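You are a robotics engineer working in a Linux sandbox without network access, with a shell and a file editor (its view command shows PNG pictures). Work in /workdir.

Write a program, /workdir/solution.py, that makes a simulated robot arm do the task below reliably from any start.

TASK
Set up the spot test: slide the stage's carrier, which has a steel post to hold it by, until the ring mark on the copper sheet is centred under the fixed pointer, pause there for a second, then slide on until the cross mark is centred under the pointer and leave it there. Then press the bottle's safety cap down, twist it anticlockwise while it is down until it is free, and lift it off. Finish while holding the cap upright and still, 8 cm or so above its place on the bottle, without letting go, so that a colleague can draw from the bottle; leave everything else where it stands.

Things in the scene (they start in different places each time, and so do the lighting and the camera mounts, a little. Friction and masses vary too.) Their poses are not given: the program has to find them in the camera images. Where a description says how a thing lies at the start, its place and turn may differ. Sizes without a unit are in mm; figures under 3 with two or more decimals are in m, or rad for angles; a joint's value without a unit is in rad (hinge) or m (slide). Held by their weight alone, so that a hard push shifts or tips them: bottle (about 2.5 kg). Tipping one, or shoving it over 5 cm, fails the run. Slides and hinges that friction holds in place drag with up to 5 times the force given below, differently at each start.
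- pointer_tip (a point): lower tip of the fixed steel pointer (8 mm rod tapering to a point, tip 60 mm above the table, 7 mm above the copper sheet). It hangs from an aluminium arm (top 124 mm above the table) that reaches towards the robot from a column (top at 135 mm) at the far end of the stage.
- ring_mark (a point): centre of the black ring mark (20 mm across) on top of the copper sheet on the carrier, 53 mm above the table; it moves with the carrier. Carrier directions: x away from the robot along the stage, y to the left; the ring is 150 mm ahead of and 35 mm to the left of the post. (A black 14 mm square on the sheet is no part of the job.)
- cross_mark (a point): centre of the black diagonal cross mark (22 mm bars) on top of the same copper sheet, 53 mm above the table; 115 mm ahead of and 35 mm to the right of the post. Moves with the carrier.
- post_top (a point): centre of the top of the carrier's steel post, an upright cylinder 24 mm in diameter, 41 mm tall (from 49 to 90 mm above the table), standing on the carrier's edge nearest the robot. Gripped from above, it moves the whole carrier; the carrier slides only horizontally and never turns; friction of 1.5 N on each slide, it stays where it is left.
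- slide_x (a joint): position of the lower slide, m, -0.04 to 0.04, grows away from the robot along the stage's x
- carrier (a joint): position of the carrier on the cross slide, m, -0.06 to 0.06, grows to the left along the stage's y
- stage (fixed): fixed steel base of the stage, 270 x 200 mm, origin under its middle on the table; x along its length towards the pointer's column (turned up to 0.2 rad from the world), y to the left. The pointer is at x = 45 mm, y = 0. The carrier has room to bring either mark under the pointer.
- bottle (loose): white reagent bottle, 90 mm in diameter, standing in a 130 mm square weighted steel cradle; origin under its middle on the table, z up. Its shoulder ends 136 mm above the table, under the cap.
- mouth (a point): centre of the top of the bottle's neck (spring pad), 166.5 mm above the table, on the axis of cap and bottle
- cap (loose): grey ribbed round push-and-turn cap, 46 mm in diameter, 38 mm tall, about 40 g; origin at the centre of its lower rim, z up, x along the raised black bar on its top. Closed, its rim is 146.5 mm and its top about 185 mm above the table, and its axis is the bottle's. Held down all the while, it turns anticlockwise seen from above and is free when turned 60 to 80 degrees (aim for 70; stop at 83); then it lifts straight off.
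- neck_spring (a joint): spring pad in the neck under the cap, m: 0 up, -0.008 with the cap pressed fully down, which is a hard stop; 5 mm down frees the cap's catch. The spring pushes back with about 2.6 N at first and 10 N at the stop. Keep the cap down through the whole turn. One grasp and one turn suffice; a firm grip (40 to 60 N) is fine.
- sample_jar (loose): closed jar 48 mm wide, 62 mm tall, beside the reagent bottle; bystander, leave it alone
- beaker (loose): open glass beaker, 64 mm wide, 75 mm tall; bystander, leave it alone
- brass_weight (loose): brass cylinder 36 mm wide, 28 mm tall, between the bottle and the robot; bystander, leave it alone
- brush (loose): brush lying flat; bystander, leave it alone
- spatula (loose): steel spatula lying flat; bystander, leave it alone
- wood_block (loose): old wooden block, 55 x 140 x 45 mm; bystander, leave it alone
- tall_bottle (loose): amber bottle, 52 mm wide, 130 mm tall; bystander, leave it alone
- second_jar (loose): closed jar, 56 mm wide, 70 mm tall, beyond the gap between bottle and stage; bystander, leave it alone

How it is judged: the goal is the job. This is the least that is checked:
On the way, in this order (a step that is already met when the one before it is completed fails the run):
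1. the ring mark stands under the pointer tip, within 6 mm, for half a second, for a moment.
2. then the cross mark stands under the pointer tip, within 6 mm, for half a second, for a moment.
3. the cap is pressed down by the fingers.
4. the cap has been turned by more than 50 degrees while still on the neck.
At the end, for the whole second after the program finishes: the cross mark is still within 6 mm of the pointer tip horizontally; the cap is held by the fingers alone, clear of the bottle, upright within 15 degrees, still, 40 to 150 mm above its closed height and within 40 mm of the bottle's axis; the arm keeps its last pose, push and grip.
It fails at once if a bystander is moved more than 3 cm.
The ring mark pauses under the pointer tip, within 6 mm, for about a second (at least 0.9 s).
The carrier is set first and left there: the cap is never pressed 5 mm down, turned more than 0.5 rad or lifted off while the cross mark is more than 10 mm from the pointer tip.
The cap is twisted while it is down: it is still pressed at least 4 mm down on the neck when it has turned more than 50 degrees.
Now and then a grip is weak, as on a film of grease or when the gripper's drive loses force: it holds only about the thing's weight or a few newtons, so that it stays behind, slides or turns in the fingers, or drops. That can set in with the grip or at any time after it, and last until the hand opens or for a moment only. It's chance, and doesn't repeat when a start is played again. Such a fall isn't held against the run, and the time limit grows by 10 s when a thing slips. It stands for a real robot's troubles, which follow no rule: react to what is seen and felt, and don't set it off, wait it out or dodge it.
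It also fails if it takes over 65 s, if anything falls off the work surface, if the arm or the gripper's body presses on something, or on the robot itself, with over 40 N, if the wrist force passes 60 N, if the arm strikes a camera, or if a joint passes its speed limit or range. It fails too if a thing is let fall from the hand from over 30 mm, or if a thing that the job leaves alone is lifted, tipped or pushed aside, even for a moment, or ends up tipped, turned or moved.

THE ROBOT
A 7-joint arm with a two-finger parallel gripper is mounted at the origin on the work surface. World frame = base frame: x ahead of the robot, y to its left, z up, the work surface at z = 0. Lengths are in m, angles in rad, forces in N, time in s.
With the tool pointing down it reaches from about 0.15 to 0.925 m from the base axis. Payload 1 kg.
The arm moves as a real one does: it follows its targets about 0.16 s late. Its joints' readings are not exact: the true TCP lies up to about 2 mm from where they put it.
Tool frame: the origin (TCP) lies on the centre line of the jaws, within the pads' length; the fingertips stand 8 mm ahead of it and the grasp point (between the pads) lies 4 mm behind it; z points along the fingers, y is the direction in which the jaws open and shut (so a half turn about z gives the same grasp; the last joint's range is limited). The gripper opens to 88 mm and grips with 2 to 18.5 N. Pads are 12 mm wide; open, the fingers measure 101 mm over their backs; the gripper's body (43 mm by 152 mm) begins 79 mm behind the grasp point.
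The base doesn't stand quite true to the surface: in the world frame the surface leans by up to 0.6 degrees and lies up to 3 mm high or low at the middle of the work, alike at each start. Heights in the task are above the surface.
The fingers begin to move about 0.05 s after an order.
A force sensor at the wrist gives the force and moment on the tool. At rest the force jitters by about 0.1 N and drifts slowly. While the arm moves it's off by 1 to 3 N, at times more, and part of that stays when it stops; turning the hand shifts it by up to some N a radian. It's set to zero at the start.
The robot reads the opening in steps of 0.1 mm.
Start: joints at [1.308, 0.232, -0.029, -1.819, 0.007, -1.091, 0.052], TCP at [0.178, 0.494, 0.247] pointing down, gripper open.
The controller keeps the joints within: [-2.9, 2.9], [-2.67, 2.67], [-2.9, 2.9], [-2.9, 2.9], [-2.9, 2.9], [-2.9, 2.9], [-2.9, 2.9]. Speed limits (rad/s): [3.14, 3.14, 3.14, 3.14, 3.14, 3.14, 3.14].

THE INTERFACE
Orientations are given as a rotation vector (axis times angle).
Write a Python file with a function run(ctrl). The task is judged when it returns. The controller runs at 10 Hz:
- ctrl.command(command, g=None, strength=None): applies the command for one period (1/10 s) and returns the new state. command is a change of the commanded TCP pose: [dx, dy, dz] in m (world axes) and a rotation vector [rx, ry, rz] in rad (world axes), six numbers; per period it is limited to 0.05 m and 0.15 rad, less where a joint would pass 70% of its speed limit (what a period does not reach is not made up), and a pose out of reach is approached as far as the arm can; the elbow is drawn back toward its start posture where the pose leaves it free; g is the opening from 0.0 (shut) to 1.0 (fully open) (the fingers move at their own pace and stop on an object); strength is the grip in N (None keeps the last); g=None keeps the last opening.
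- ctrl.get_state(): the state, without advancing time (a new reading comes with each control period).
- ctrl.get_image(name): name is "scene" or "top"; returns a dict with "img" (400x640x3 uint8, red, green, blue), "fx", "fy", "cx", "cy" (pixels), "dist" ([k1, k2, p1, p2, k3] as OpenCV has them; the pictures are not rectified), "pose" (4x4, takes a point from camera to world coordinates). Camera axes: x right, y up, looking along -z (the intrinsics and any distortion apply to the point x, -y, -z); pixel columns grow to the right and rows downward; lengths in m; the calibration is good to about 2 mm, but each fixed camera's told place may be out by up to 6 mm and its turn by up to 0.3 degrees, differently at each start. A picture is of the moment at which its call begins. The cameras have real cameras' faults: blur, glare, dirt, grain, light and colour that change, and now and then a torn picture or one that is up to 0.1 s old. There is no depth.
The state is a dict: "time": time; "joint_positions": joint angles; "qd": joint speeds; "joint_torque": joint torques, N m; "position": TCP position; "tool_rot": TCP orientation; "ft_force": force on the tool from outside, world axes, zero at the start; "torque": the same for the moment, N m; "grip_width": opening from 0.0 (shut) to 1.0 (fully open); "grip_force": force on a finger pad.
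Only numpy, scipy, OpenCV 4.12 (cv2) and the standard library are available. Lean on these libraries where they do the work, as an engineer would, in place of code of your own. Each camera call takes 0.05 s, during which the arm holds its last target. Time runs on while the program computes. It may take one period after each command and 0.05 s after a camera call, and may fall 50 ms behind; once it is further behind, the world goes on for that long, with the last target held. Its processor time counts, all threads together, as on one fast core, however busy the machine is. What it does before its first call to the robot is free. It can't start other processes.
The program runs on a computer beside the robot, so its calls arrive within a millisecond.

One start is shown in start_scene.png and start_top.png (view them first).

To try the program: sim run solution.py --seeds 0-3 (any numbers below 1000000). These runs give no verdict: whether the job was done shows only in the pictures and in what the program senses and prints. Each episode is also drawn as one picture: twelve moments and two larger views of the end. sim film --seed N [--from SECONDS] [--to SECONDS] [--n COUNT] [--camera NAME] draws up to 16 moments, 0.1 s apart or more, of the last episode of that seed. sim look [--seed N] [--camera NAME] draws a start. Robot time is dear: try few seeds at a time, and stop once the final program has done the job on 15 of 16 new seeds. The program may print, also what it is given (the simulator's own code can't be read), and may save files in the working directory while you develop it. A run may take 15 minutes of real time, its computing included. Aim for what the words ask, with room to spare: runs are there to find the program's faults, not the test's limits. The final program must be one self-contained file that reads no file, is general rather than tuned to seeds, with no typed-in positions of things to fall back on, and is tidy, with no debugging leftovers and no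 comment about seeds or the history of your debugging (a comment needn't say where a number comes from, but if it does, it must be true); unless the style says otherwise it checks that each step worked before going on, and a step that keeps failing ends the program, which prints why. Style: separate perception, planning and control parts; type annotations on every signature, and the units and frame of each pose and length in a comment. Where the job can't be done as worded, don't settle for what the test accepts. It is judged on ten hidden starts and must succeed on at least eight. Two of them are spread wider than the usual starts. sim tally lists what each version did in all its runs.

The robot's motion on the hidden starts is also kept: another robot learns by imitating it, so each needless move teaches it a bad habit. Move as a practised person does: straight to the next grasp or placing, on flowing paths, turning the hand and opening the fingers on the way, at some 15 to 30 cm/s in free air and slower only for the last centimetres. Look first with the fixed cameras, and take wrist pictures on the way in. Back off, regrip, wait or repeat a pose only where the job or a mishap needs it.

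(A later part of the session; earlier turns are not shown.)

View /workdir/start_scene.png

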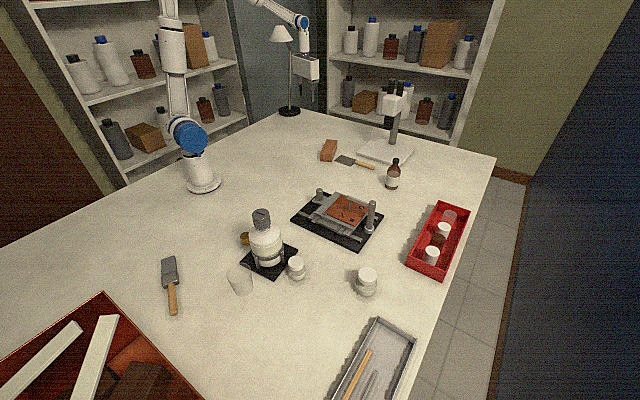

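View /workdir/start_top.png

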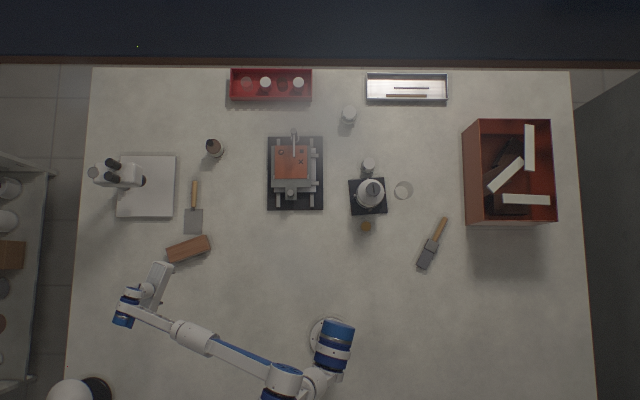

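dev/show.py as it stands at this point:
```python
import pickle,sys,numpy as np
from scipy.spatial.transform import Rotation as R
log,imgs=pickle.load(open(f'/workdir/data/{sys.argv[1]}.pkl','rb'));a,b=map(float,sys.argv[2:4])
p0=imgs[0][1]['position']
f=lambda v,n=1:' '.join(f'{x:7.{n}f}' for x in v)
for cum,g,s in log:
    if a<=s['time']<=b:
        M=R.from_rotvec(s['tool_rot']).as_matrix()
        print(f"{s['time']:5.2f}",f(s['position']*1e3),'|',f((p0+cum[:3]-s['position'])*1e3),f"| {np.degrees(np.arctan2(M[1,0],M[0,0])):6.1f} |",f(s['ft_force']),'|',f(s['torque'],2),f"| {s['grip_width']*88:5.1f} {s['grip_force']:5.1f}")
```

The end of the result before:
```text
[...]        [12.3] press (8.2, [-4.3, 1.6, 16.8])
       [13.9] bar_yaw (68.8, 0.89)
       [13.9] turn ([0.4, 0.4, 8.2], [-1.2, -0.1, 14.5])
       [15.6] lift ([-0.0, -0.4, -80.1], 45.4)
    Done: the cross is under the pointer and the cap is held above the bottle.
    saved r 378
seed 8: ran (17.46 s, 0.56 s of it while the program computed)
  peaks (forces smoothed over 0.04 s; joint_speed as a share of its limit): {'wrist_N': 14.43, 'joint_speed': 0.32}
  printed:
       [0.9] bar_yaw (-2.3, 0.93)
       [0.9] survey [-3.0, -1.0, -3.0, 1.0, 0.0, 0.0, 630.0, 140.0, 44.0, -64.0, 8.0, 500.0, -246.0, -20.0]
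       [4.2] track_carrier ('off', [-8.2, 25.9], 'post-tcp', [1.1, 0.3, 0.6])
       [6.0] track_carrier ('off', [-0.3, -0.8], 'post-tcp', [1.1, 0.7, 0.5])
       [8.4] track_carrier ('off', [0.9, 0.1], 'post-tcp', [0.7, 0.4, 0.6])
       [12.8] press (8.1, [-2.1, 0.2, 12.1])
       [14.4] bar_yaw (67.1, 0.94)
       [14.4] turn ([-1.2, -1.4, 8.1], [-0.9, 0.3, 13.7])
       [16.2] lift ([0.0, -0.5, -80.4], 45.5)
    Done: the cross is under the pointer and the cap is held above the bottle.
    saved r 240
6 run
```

```bash
cd /workdir; python3 dev/show.py r288 10.8 14.4; echo; python3 dev/show.py r715 10.8 14; echo; python3 dev/show.py r147 3.8 13.5
```

```text
10.82   642.0  -278.6   171.8 |    -0.5    -1.2    -7.9 |  -73.6 |    -0.8     0.1    -0.2 |    0.01   -0.01   -0.01 |  70.0   0.0
10.93   641.9  -278.7   166.9 |    -0.4    -1.0    -4.5 |  -73.6 |    -0.6    -0.5    -0.0 |    0.01    0.01    0.00 |  70.0   0.0
11.03   641.9  -278.9   164.3 |    -0.4    -0.8    -1.9 |  -73.6 |    -0.4    -0.5    -0.1 |   -0.01   -0.00   -0.01 |  70.0   0.0
11.12   641.8  -279.1   162.5 |    -0.3    -0.7    -0.1 |  -73.6 |    -0.1    -0.1    -0.7 |   -0.01   -0.00   -0.03 |  70.0   0.0
11.22   641.7  -279.1   161.6 |    -0.2    -0.6     0.8 |  -73.7 |    -0.3    -0.4    -0.2 |   -0.01   -0.00   -0.01 |  65.9   0.0
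11.32   641.6  -279.2   161.9 |    -0.1    -0.5     0.5 |  -73.7 |    -0.8    -1.2    -0.5 |   -0.05    0.04   -0.00 |  49.8   0.1
11.43   640.8  -279.6   162.2 |     0.7    -0.1     0.2 |  -73.7 |    -1.7    -0.4    -0.2 |    0.01    0.25   -0.01 |  45.5  18.5
11.53   640.8  -279.6   162.2 |     0.1     0.1    -1.8 |  -73.7 |    -2.2    -0.3     0.7 |    0.04    0.35    0.00 |  45.5  18.5
11.62   640.9  -279.9   161.7 |    -0.8     0.7    -4.3 |  -73.7 |    -2.3    -0.4     1.6 |   -0.03    0.39    0.01 |  45.5  18.5
11.72   640.8  -280.0   159.8 |    -1.6     1.0    -5.4 |  -73.7 |    -1.4    -0.8     1.9 |   -0.09    0.24   -0.01 |  45.5  18.5
11.82   640.4  -279.1   156.9 |    -1.7     0.4    -4.5 |  -73.7 |    -0.8    -0.8     1.3 |   -0.05    0.11    0.01 |  45.3  18.5
11.93   639.9  -278.3   154.3 |    -1.4    -0.3    -2.9 |  -73.6 |    -0.2    -0.7     1.9 |   -0.06    0.05    0.02 |  45.1  18.5
12.03   639.8  -278.0   152.7 |    -1.2    -0.6    -2.5 |  -73.6 |    -0.3    -0.9     1.7 |   -0.05    0.01    0.04 |  44.9  18.5
12.12   639.3  -277.4   151.3 |     0.5    -0.6     1.5 |  -73.6 |    -0.3    -0.4    -0.2 |    0.01   -0.00   -0.01 |  49.0   0.0
12.22   639.4  -277.0   151.1 |     0.4    -1.0     1.7 |  -73.6 |    -0.4    -0.4    -0.1 |    0.01    0.01    0.00 |  64.5   0.0
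12.32   639.5  -276.9   151.9 |     0.6    -1.3     2.3 |  -73.6 |     0.0    -0.5    -0.3 |   -0.00    0.01   -0.01 |  69.3   0.0
12.43   639.3  -277.1   153.1 |     1.5    -1.9     5.1 |  -73.6 |    -0.2    -0.7    -0.6 |   -0.01    0.02   -0.01 |  69.9   0.0
12.53   640.0  -277.9   156.3 |     1.3    -1.7     5.1 |  -73.6 |    -0.5    -0.9    -0.0 |    0.02    0.01    0.00 |  69.9   0.0
12.62   641.0  -278.7   159.9 |     0.4    -1.0     2.6 |  -73.6 |    -0.3    -1.0    -0.5 |    0.01   -0.00   -0.00 |  70.0   0.0
12.72   641.5  -279.2   161.9 |    -0.1    -0.6     0.5 |  -73.6 |    -0.1    -0.2    -0.2 |   -0.00   -0.01    0.01 |  70.0   0.0
12.88   641.7  -279.3   162.7 |    -0.2    -0.5    -0.2 |  -73.6 |    -0.4    -0.5    -0.4 |    0.01    0.01   -0.01 |  65.9   0.0
12.97   641.9  -279.4   162.9 |    -0.4    -0.4    -0.5 |  -73.6 |    -0.2    -0.4    -0.4 |    0.03    0.01   -0.01 |  49.8   0.0
13.07   641.0  -279.9   163.3 |     0.5     0.2    -0.9 |  -73.7 |    -2.9    -0.3     0.0 |    0.06    0.43    0.01 |  45.5  18.5
13.18   641.0  -280.0   163.2 |    -0.3     0.4    -2.8 |  -73.7 |    -3.4     0.2     2.2 |    0.10    0.62    0.02 |  45.5  18.5
13.28   641.0  -280.0   162.5 |    -1.3     0.7    -5.1 |  -73.7 |    -4.0    -0.8     3.3 |    0.10    0.59    0.03 |  45.5  18.5
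13.38   641.0  -280.0   160.7 |    -2.4     1.0    -6.3 |  -73.6 |    -2.2    -0.7     5.8 |    0.02    0.46    0.03 |  45.5  18.5
13.47   640.9  -279.9   158.9 |    -3.0     1.2    -6.5 |  -73.6 |    -1.9    -0.8     6.9 |   -0.01    0.32    0.03 |  45.5  18.5
13.57   640.9  -280.0   157.7 |    -3.3     1.3    -6.3 |  -73.6 |    -2.2    -0.4     7.6 |    0.00    0.29    0.02 |  45.5  18.5
13.68   640.9  -280.0   156.9 |    -3.4     1.3    -6.1 |  -73.6 |    -1.7    -0.6     8.8 |    0.01    0.29    0.03 |  45.5  18.5
13.78   640.9  -280.0   156.4 |    -3.4     1.3    -6.1 |  -73.6 |    -1.9    -0.7     9.7 |    0.03    0.30    0.03 |  45.5  18.5
13.88   640.9  -280.0   156.1 |    -3.5     1.3    -6.1 |  -73.6 |    -2.1    -0.6     9.7 |    0.04    0.31    0.04 |  45.5  18.5
13.97   640.9  -280.0   155.8 |    -3.6     1.3    -6.2 |  -73.6 |    -2.2    -0.1    10.0 |    0.03    0.34    0.03 |  45.5  18.5
14.07   640.9  -280.0   155.5 |    -3.8     1.3    -6.3 |  -73.6 |    -2.4    -0.1    10.5 |    0.05    0.33    0.02 |  45.5  18.5
14.18   640.9  -280.0   155.3 |    -4.0     1.3    -6.4 |  -73.6 |    -1.9    -0.3    10.8 |    0.04    0.32    0.02 |  45.5  18.5
14.28   640.9  -280.0   155.1 |    -4.0     1.3    -6.5 |  -73.5 |    -2.0     0.1    11.0 |    0.07    0.30    0.02 |  45.5  18.5
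14.38   640.9  -280.0   155.1 |    -4.1     1.4    -6.8 |  -72.6 |    -2.1     0.3    11.9 |    0.11    0.31   -0.03 |  45.5  18.5

10.88   434.1  -162.1   169.6 |    -0.2    -0.8    -7.3 |  -73.5 |     0.2    -1.4     0.1 |   -0.04   -0.05   -0.03 |  70.0   0.0
10.98   434.1  -162.1   165.0 |    -0.2    -0.9    -4.2 |  -73.5 |     0.6    -0.5     0.5 |   -0.04   -0.05   -0.04 |  70.0   0.0
11.08   434.2  -162.2   162.6 |    -0.3    -0.7    -1.7 |  -73.5 |     1.2    -0.5     0.3 |   -0.05   -0.05   -0.05 |  70.0   0.0
11.18   434.2  -162.4   161.3 |    -0.3    -0.6    -0.5 |  -73.5 |     1.0    -0.8    -0.3 |   -0.06   -0.05   -0.05 |  70.0   0.0
11.28   434.1  -162.4   160.6 |    -0.2    -0.6     0.3 |  -73.5 |     0.6    -0.8    -0.2 |   -0.05   -0.06   -0.06 |  65.9   0.0
11.38   434.0  -162.4   160.7 |    -0.1    -0.5     0.2 |  -73.5 |     0.3    -0.2     0.3 |   -0.01    0.04   -0.06 |  49.8   0.3
11.48   433.0  -162.9   160.9 |     0.9    -0.0     0.0 |  -73.6 |    -1.2    -1.0     1.2 |   -0.10    0.29   -0.04 |  45.5  18.5
11.58   433.0  -162.9   160.8 |     0.3     0.2    -1.9 |  -73.6 |    -1.6    -1.0     2.6 |   -0.11    0.46   -0.04 |  45.5  18.5
11.68   433.1  -162.7   159.5 |    -0.7     0.2    -3.7 |  -73.6 |    -0.8    -1.8     0.6 |   -0.15    0.27   -0.05 |  45.9   1.9
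11.78   432.9  -162.1   157.5 |    -1.2    -0.1    -4.6 |  -73.5 |    -1.3    -1.5     0.0 |   -0.13    0.21   -0.04 |  45.9   1.4
11.88   432.5  -161.7   155.4 |    -1.5    -0.3    -4.5 |  -73.5 |    -0.3    -1.6     0.6 |   -0.10    0.12   -0.05 |  45.8   1.4
11.98   432.2  -161.4   153.2 |    -1.5    -0.6    -3.3 |  -73.5 |     0.4    -0.9     0.0 |   -0.07    0.02   -0.05 |  45.7   1.4
12.08   432.0  -161.3   151.5 |    -1.2    -0.7    -3.0 |  -73.5 |     0.8    -0.5    -0.1 |   -0.05   -0.03   -0.06 |  45.5   1.4
12.18   431.7  -161.2   150.3 |     0.3    -0.1     1.3 |  -73.5 |     0.9    -1.2     0.3 |   -0.05   -0.03   -0.05 |  49.2   0.0
12.28   431.9  -160.9   150.0 |     0.1    -0.4     1.5 |  -73.4 |     0.9    -0.9    -0.3 |   -0.05   -0.04   -0.05 |  64.7   0.0
12.38   431.8  -160.7   150.6 |     0.4    -0.9     2.3 |  -73.4 |     0.8    -1.2     0.4 |   -0.06   -0.04   -0.05 |  69.3   0.0
12.48   431.5  -160.7   151.8 |     1.5    -1.5     4.9 |  -73.4 |     0.9    -0.7    -0.4 |   -0.04   -0.03   -0.05 |  69.9   0.0
12.58   432.2  -161.3   154.9 |     1.5    -1.5     5.0 |  -73.5 |     0.6    -1.0    -0.0 |   -0.04   -0.04   -0.05 |  69.9   0.0
12.68   433.4  -162.0   158.3 |     0.5    -1.0     2.5 |  -73.5 |     0.4    -1.5    -0.2 |   -0.06   -0.04   -0.04 |  70.0   0.0
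12.78   434.0  -162.4   160.3 |    -0.1    -0.6     0.5 |  -73.5 |     0.7    -1.2     0.3 |   -0.04   -0.04   -0.03 |  70.0   0.0
12.93   434.1  -162.5   161.1 |    -0.2    -0.5    -0.2 |  -73.5 |     0.6    -1.0    -0.1 |   -0.05   -0.03   -0.05 |  65.9   0.0
13.03   434.3  -162.6   161.3 |    -0.4    -0.4    -0.4 |  -73.5 |     0.9    -1.1    -0.0 |   -0.08    0.03   -0.05 |  49.8   0.6
13.13   432.9  -163.0   161.4 |     1.0     0.0    -0.5 |  -73.5 |    -3.0    -0.8     1.3 |   -0.07    0.60   -0.04 |  45.5  18.5
13.23   433.0  -163.0   161.3 |    -0.0     0.3    -2.4 |  -73.5 |    -4.2    -0.5     3.8 |   -0.00    0.81   -0.04 |  45.5  18.5
13.33   433.0  -163.0   160.4 |    -1.4     0.5    -4.5 |  -73.5 |    -3.6    -0.3     5.3 |   -0.01    0.83   -0.06 |  45.5  18.5
13.43   432.9  -163.0   158.8 |    -2.7     0.7    -5.9 |  -73.5 |    -3.0    -1.0     6.9 |   -0.05    0.67   -0.06 |  45.5  18.5
13.53   432.9  -163.0   157.2 |    -3.6     0.9    -6.3 |  -73.5 |    -2.4    -1.2     8.0 |   -0.03    0.54   -0.06 |  45.5  18.5
13.63   432.9  -163.0   155.9 |    -4.2     1.0    -6.0 |  -73.5 |    -2.2    -1.0     9.1 |   -0.03    0.43   -0.07 |  45.5  18.5
13.73   432.9  -163.0   154.9 |    -4.5     1.0    -5.5 |  -73.5 |    -1.6    -1.3    10.5 |   -0.05    0.36   -0.05 |  45.5  18.5
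13.83   432.9  -163.0   154.2 |    -4.7     1.0    -5.2 |  -73.4 |    -1.4    -0.9    11.2 |   -0.00    0.34   -0.05 |  45.5  18.5
13.93   432.8  -163.0   153.7 |    -4.9     1.0    -4.9 |  -73.3 |    -0.8    -0.8    11.7 |    0.02    0.32   -0.08 |  45.5  18.5

 3.88   468.8   140.5    65.5 |    -0.2    -0.6    -0.7 |    9.4 |     0.2    -0.7    -0.1 |   -0.01    0.00    0.01 |  51.9   0.0
 3.98   468.7   140.4    64.7 |    -0.1    -0.4     0.1 |    9.4 |     0.4    -0.1    -0.1 |   -0.02   -0.02    0.03 |  35.8   0.0
 4.08   468.7   139.6    64.4 |    -0.1     0.3     0.4 |    9.4 |     0.3    -0.7     0.0 |    0.02   -0.02    0.07 |  23.7  18.5
 4.22   468.7   139.6    64.5 |    -0.9    -1.2     0.3 |    9.4 |     2.2    -1.5    -3.0 |   -0.19   -0.29    0.06 |  23.7  18.5
 4.33   468.7   139.6    64.5 |    -3.4    -5.7     0.1 |    9.4 |     4.0     0.7    -6.5 |    0.14   -0.65    0.05 |  23.7  18.5
 4.42   467.1   138.8    64.5 |    -6.1   -12.9    -0.2 |    9.5 |     3.8     4.7    -7.4 |    0.60   -0.68   -0.03 |  23.7  18.5
 4.53   463.8   133.3    64.5 |    -8.0   -18.6    -0.5 |    9.6 |     3.6     3.8    -6.4 |    0.62   -0.67   -0.07 |  23.7  18.5
 4.62   459.6   124.1    64.5 |    -8.9   -19.9    -0.8 |    9.6 |     4.1     4.4    -5.6 |    0.65   -0.67   -0.09 |  23.7  18.5
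 4.72   454.9   113.9    64.5 |    -9.4   -19.3    -1.1 |    9.6 |     4.0     4.7    -4.9 |    0.65   -0.67   -0.08 |  23.7  18.5
 4.83   450.1   103.9    64.4 |    -9.9   -18.5    -1.3 |    9.6 |     4.7     4.9    -4.3 |    0.65   -0.65   -0.06 |  23.7  18.5
 4.92   445.3    94.5    64.4 |    -9.4   -16.6    -1.5 |    9.6 |     4.9     4.3    -3.6 |    0.62   -0.64   -0.06 |  23.7  18.5
 5.03   440.8    86.2    64.4 |    -8.2   -13.8    -1.6 |    9.6 |     3.9     4.7    -2.2 |    0.60   -0.60   -0.06 |  23.7  18.5
 5.12   437.2    79.7    64.4 |    -6.7   -10.6    -1.7 |    9.6 |     4.9     3.0    -3.1 |    0.58   -0.58   -0.03 |  23.7  18.5
 5.22   434.6    75.1    64.4 |    -5.1    -7.3    -1.8 |    9.5 |     3.0     3.2    -1.5 |    0.52   -0.54   -0.04 |  23.7  18.5
 5.33   433.2    72.6    64.3 |    -4.0    -5.1    -1.9 |    9.5 |     3.4     3.0    -1.1 |    0.50   -0.52   -0.03 |  23.7  18.5
 5.42   432.5    71.2    64.3 |    -3.6    -4.1    -1.9 |    9.6 |     3.6     3.4     0.8 |    0.52   -0.52   -0.06 |  23.7  18.5
 5.53   432.0    70.2    64.3 |    -3.4    -3.3    -1.8 |    9.6 |     3.4     3.5     2.5 |    0.53   -0.52   -0.05 |  23.7  18.5
 5.62   431.5    69.5    64.3 |    -3.1    -2.5    -1.7 |    9.5 |     3.6     3.1     3.2 |    0.54   -0.53   -0.01 |  23.7  18.5
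 5.72   431.0    68.9    64.3 |    -0.8    -0.5    -0.7 |    9.5 |     3.4     3.4     4.1 |    0.55   -0.48    0.00 |  23.7  18.5
 5.83   430.8    68.9    64.2 |     0.2     0.1     0.0 |    9.5 |     3.5     2.6     4.5 |    0.49   -0.55    0.02 |  23.7  18.5
 5.97   430.5    68.8    64.3 |     0.5     0.1    -0.0 |    9.4 |     3.6     2.3     2.8 |    0.42   -0.57    0.05 |  23.7  18.5
 6.08   430.5    68.8    64.3 |     0.5     0.1    -0.0 |    9.4 |     3.1     2.1     2.9 |    0.38   -0.51    0.06 |  23.7  18.5
 6.17   430.5    68.9    64.3 |     0.5     0.1    -0.0 |    9.4 |     2.6     1.7     2.0 |    0.31   -0.38    0.07 |  23.7  18.5
 6.28   430.5    68.9    64.3 |     0.5     0.1    -0.0 |    9.4 |     1.8     1.2     1.8 |    0.30   -0.25    0.08 |  23.7  18.5
 6.38   430.5    68.9    64.3 |     0.5     0.1    -0.0 |    9.4 |     2.3     1.2     0.8 |    0.23   -0.29    0.07 |  23.7  18.5
 6.47   430.5    68.9    64.3 |     0.5     0.1    -0.1 |    9.4 |     2.0     1.0     0.6 |    0.20   -0.28    0.07 |  23.7  18.5
 6.58   430.5    68.9    64.3 |     0.5     0.1    -0.1 |    9.4 |     1.7     0.9     0.2 |    0.15   -0.25    0.07 |  23.7  18.5
 6.67   430.5    68.9    64.3 |     1.0     1.6    -0.1 |    9.4 |     1.4    -0.0     0.2 |    0.02   -0.19    0.08 |  23.7  18.5
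 6.78   430.5    68.9    64.3 |     2.4     6.4    -0.0 |    9.3 |     1.0    -2.7     1.5 |   -0.40   -0.07    0.12 |  23.7  18.5
 6.88   430.3    70.4    64.3 |     5.3    13.5    -0.0 |    9.1 |    -0.2    -5.2     0.0 |   -0.68    0.14    0.25 |  23.7  18.5
 6.97   430.8    76.8    64.3 |     8.7    18.8     0.0 |    9.1 |    -3.5    -5.8     4.8 |   -0.82    0.61    0.26 |  23.7  18.5
 7.08   434.1    86.4    64.3 |     9.8    19.9     0.2 |    9.1 |    -4.3    -5.2     3.9 |   -0.82    0.63    0.24 |  23.7  18.5
 7.17   438.0    96.9    64.3 |     9.2    19.6     0.4 |    9.1 |    -3.2    -5.9     3.5 |   -0.84    0.60    0.23 |  23.7  18.5
 7.28   441.6   107.3    64.3 |     8.7    19.1     0.6 |    9.1 |    -2.9    -5.9     2.5 |   -0.80    0.58    0.24 |  23.7  18.5
 7.38   444.7   117.2    64.3 |     8.1    17.3     0.7 |    9.2 |    -3.0    -5.1     2.2 |   -0.78    0.55    0.23 |  23.7  18.5
 7.47   447.4   126.0    64.3 |     7.3    14.5     0.8 |    9.2 |    -2.3    -5.9     1.1 |   -0.76    0.56    0.21 |  23.7  18.5
 7.58   449.5   133.1    64.3 |     6.4    11.1     0.8 |    9.2 |    -3.2    -5.8     1.0 |   -0.71    0.53    0.20 |  23.7  18.5
 7.67   451.0   138.0    64.3 |     5.4     7.5     0.9 |    9.2 |    -2.4    -4.6     0.7 |   -0.67    0.51    0.20 |  23.7  18.5
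 7.78   451.9   140.9    64.3 |     4.8     5.0     0.9 |    9.2 |    -2.6    -4.4     0.8 |   -0.64    0.51    0.18 |  23.7  18.5
 7.88   452.5   142.2    64.3 |     4.4     4.0     0.9 |    9.2 |    -2.9    -4.2     0.1 |   -0.63    0.51    0.17 |  23.7  18.5
 7.97   453.0   143.3    64.4 |     3.9     3.2     0.9 |    9.3 |    -3.2    -4.7    -0.7 |   -0.67    0.52    0.17 |  23.7  18.5
 8.07   453.3   144.3    64.4 |     3.5     2.2     0.9 |    9.3 |    -2.9    -4.8    -1.6 |   -0.66    0.51    0.12 |  23.7  18.5
 8.18   453.5   145.2    64.4 |     1.3     0.0     0.3 |    9.4 |    -3.2    -4.6    -1.3 |   -0.67    0.52    0.11 |  23.7  18.5
 8.28   454.2   145.6    64.4 |    -0.7    -0.5     0.0 |    9.4 |    -2.9    -4.2    -0.4 |   -0.67    0.54    0.07 |  23.7  18.5
 8.43   455.7   147.2    64.8 |    -1.5    -1.5    -0.4 |    9.4 |     0.7     0.6     0.3 |    0.01   -0.04    0.01 |  27.7   0.0
 8.53   455.8   148.6    65.4 |    -1.6    -3.0     1.9 |    9.5 |     0.2    -0.2     0.0 |   -0.01   -0.01    0.01 |  40.6   0.0
 8.62   454.9   147.9    67.4 |    -0.7    -2.3     8.6 |    9.5 |     0.2    -0.7    -0.1 |   -0.01   -0.01    0.01 |  58.1   0.0
 8.72   454.3   147.5    73.7 |    -0.1    -1.9    16.7 |    9.5 |     0.2    -0.8     0.3 |   -0.01   -0.01    0.02 |  68.5   0.0
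 8.82   454.3   147.5    85.7 |     0.6    -3.3    24.9 |    9.5 |     0.3    -0.4    -0.3 |   -0.01   -0.02    0.01 |  69.8   0.0
 8.93   455.1   146.5   103.0 |     3.9   -10.6    31.6 |    9.5 |    -0.6    -0.0    -0.1 |    0.01    0.00    0.03 |  69.9   0.0
 9.03   458.3   141.1   124.5 |     8.1   -20.4    31.6 |    9.1 |     1.0     0.5     1.2 |    0.00   -0.01    0.03 |  70.0   0.0
 9.12   464.7   129.6   146.4 |    11.2   -28.1    27.0 |    7.8 |     0.0     0.8     0.9 |   -0.00   -0.01    0.02 |  70.0   0.0
 9.22   473.3   112.8   165.4 |    13.1   -32.6    21.6 |    5.6 |     0.8    -2.5     0.9 |   -0.02   -0.00    0.03 |  70.0   0.0
 9.32   483.2    92.8   180.9 |    14.4   -35.3    17.1 |    2.4 |     2.4    -0.4    -0.1 |   -0.02   -0.01    0.03 |  70.0   0.0
 9.43   493.9    71.0   193.6 |    15.2   -36.8    13.1 |   -1.6 |     1.3    -0.7    -0.7 |   -0.02    0.00    0.04 |  70.0   0.0
 9.53   505.2    48.1   204.5 |    15.6   -37.8     9.3 |   -6.3 |     0.1    -0.6    -0.9 |   -0.01    0.00    0.03 |  70.0   0.0
 9.62   516.8    24.6   212.7 |    15.9   -38.4     6.8 |  -11.5 |    -0.1    -1.0     0.2 |   -0.03   -0.02    0.04 |  70.0   0.0
 9.72   528.6     0.6   219.2 |    16.1   -38.8     4.8 |  -17.2 |    -0.9    -0.7    -0.9 |   -0.01   -0.02    0.02 |  70.0   0.0
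 9.82   540.5   -23.6   224.3 |    16.2   -39.1     3.0 |  -23.3 |    -0.1    -1.4     1.2 |   -0.03   -0.00    0.04 |  70.0   0.0
 9.93   552.6   -48.0   228.2 |    16.3   -39.3     1.3 |  -29.5 |    -2.0     0.2     1.5 |   -0.03    0.00    0.02 |  70.0   0.0
10.03   564.7   -72.5   231.0 |    16.3   -39.4    -0.3 |  -35.9 |     0.0    -1.7    -0.2 |   -0.03    0.00    0.03 |  70.0   0.0
10.12   576.9   -97.1   232.8 |    16.3   -39.4    -1.9 |  -42.2 |     1.1    -0.9     1.2 |   -0.04    0.00    0.03 |  70.0   0.0
10.22   589.1  -121.8   233.5 |    16.1   -39.3    -3.6 |  -48.3 |    -0.6    -2.1     2.1 |   -0.04   -0.01    0.02 |  70.0   0.0
10.32   601.2  -146.2   233.2 |    15.2   -37.4    -5.4 |  -54.3 |    -0.8    -1.3    -0.7 |   -0.05    0.02    0.05 |  70.0   0.0
10.43   612.6  -169.6   231.6 |    13.8   -34.4    -7.0 |  -59.8 |    -1.1    -1.3    -1.3 |   -0.03    0.00    0.03 |  70.0   0.0
10.53   623.1  -191.1   228.9 |    12.1   -30.9    -8.7 |  -64.8 |     0.8    -0.1    -0.8 |   -0.04    0.01    0.06 |  70.0   0.0
10.62   632.2  -210.9   225.1 |    10.5   -26.3   -10.9 |  -69.3 |     0.3    -2.3     0.1 |   -0.05    0.01    0.04 |  70.0   0.0
10.72   639.7  -228.8   220.0 |     8.7   -19.9   -14.7 |  -73.0 |     0.5    -2.2    -1.0 |   -0.04   -0.00    0.06 |  70.0   0.0
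10.82   645.7  -241.8   212.3 |     4.1    -9.7   -19.4 |  -75.8 |    -0.0    -2.2    -0.4 |   -0.07   -0.01    0.05 |  70.0   0.0
10.93   649.0  -248.3   201.3 |     0.8    -3.1   -19.2 |  -77.7 |    -0.5    -1.4     1.2 |   -0.06    0.01    0.05 |  70.0   0.0
11.03   650.6  -250.2   189.9 |    -0.9    -1.3   -16.4 |  -78.5 |    -1.5    -0.7     1.3 |   -0.04    0.02    0.06 |  70.0   0.0
11.12   650.5  -250.3   179.7 |    -0.7    -1.2   -12.1 |  -78.7 |    -0.5    -1.6     0.8 |   -0.04    0.03    0.05 |  70.0   0.0
11.22   650.2  -250.3   172.1 |    -0.5    -1.2    -7.9 |  -78.8 |    -0.1    -1.4     0.2 |   -0.03    0.00    0.04 |  70.0   0.0
11.32   650.2  -250.5   167.3 |    -0.4    -1.0    -4.6 |  -78.9 |    -0.4    -1.2     0.3 |   -0.03    0.01    0.05 |  70.0   0.0
11.43   650.1  -250.7   164.6 |    -0.4    -0.7    -1.8 |  -78.9 |    -1.0    -1.3     0.1 |   -0.03    0.01    0.06 |  70.0   0.0
11.53   650.0  -250.9   162.6 |    -0.3    -0.6     0.1 |  -78.9 |    -0.1    -1.3     0.3 |   -0.03    0.00    0.06 |  70.0   0.0
11.62   649.9  -250.9   161.9 |    -0.2    -0.6     0.8 |  -78.9 |    -0.1    -1.3    -0.0 |   -0.02   -0.00    0.05 |  65.9   0.0
11.72   648.7  -251.5   162.4 |     1.1    -0.0     0.3 |  -78.9 |    -5.7    -1.5     3.7 |   -0.15    1.23    0.02 |  49.8   3.2
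11.82   647.2  -252.4   162.4 |     2.6     0.9     0.3 |  -79.1 |    -4.8    -1.2     1.8 |    0.02    0.91    0.05 |  45.5  18.5
11.93   647.2  -252.4   162.4 |     1.4     1.1    -1.6 |  -79.1 |    -5.6    -1.4     3.2 |    0.04    1.08    0.03 |  45.6  18.5
12.03   647.2  -252.4   162.0 |    -0.1     1.4    -4.3 |  -79.0 |    -5.7    -0.7     4.8 |    0.06    1.05    0.03 |  45.6  18.5
12.12   647.2  -252.3   160.7 |    -1.5     1.6    -6.0 |  -79.0 |    -4.5    -1.3     6.1 |    0.01    0.79    0.06 |  45.5  18.5
12.22   647.1  -252.3   159.1 |    -2.6     1.8    -6.4 |  -79.0 |    -3.2    -1.4     7.0 |   -0.04    0.54    0.06 |  45.5  18.5
12.32   647.1  -252.3   157.9 |    -3.2     1.8    -6.2 |  -79.0 |    -1.9    -2.1     7.9 |   -0.09    0.39    0.09 |  45.5  18.5
12.43   647.1  -252.3   157.3 |    -3.3     1.8    -6.1 |  -79.0 |    -2.1    -1.8     8.9 |   -0.06    0.32    0.09 |  45.5  18.5
12.53   647.1  -252.3   156.8 |    -3.5     1.8    -6.2 |  -78.9 |    -1.8    -1.7     9.2 |   -0.08    0.31    0.08 |  45.5  18.5
12.62   647.1  -252.3   156.5 |    -3.6     1.8    -6.3 |  -78.9 |    -1.4    -2.0     9.6 |   -0.08    0.29    0.06 |  45.5  18.5
12.72   647.1  -252.3   156.2 |    -3.6     1.8    -6.4 |  -78.9 |    -2.0    -1.9     9.9 |   -0.07    0.29    0.07 |  45.5  18.5
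12.82   647.1  -252.3   155.9 |    -3.8     1.8    -6.6 |  -78.9 |    -1.8    -1.7    10.3 |   -0.05    0.29    0.09 |  45.5  18.5
12.93   647.1  -252.3   155.6 |    -3.9     1.8    -6.7 |  -78.9 |    -2.1    -1.8    10.4 |   -0.06    0.31    0.07 |  45.5  18.5
13.03   647.1  -252.3   155.4 |    -4.1     1.8    -6.8 |  -78.9 |    -1.7    -1.7    10.5 |   -0.05    0.29    0.08 |  45.5  18.5
13.12   647.1  -252.3   155.2 |    -4.2     1.8    -6.9 |  -78.9 |    -1.6    -1.6    10.8 |   -0.06    0.28    0.09 |  45.5  18.5
13.22   647.0  -252.3   155.0 |    -4.3     1.8    -7.0 |  -78.9 |    -1.7    -1.9    10.8 |   -0.05    0.27    0.07 |  45.5  18.5
13.32   647.0  -252.3   154.8 |    -4.4     1.8    -7.2 |  -78.9 |    -1.5    -1.9    11.0 |   -0.05    0.27    0.09 |  45.5  18.5
13.43   647.0  -252.3   154.6 |    -4.4     1.8    -7.2 |  -78.8 |    -1.7    -1.6    11.6 |    0.00    0.26    0.07 |  45.5  18.5
```

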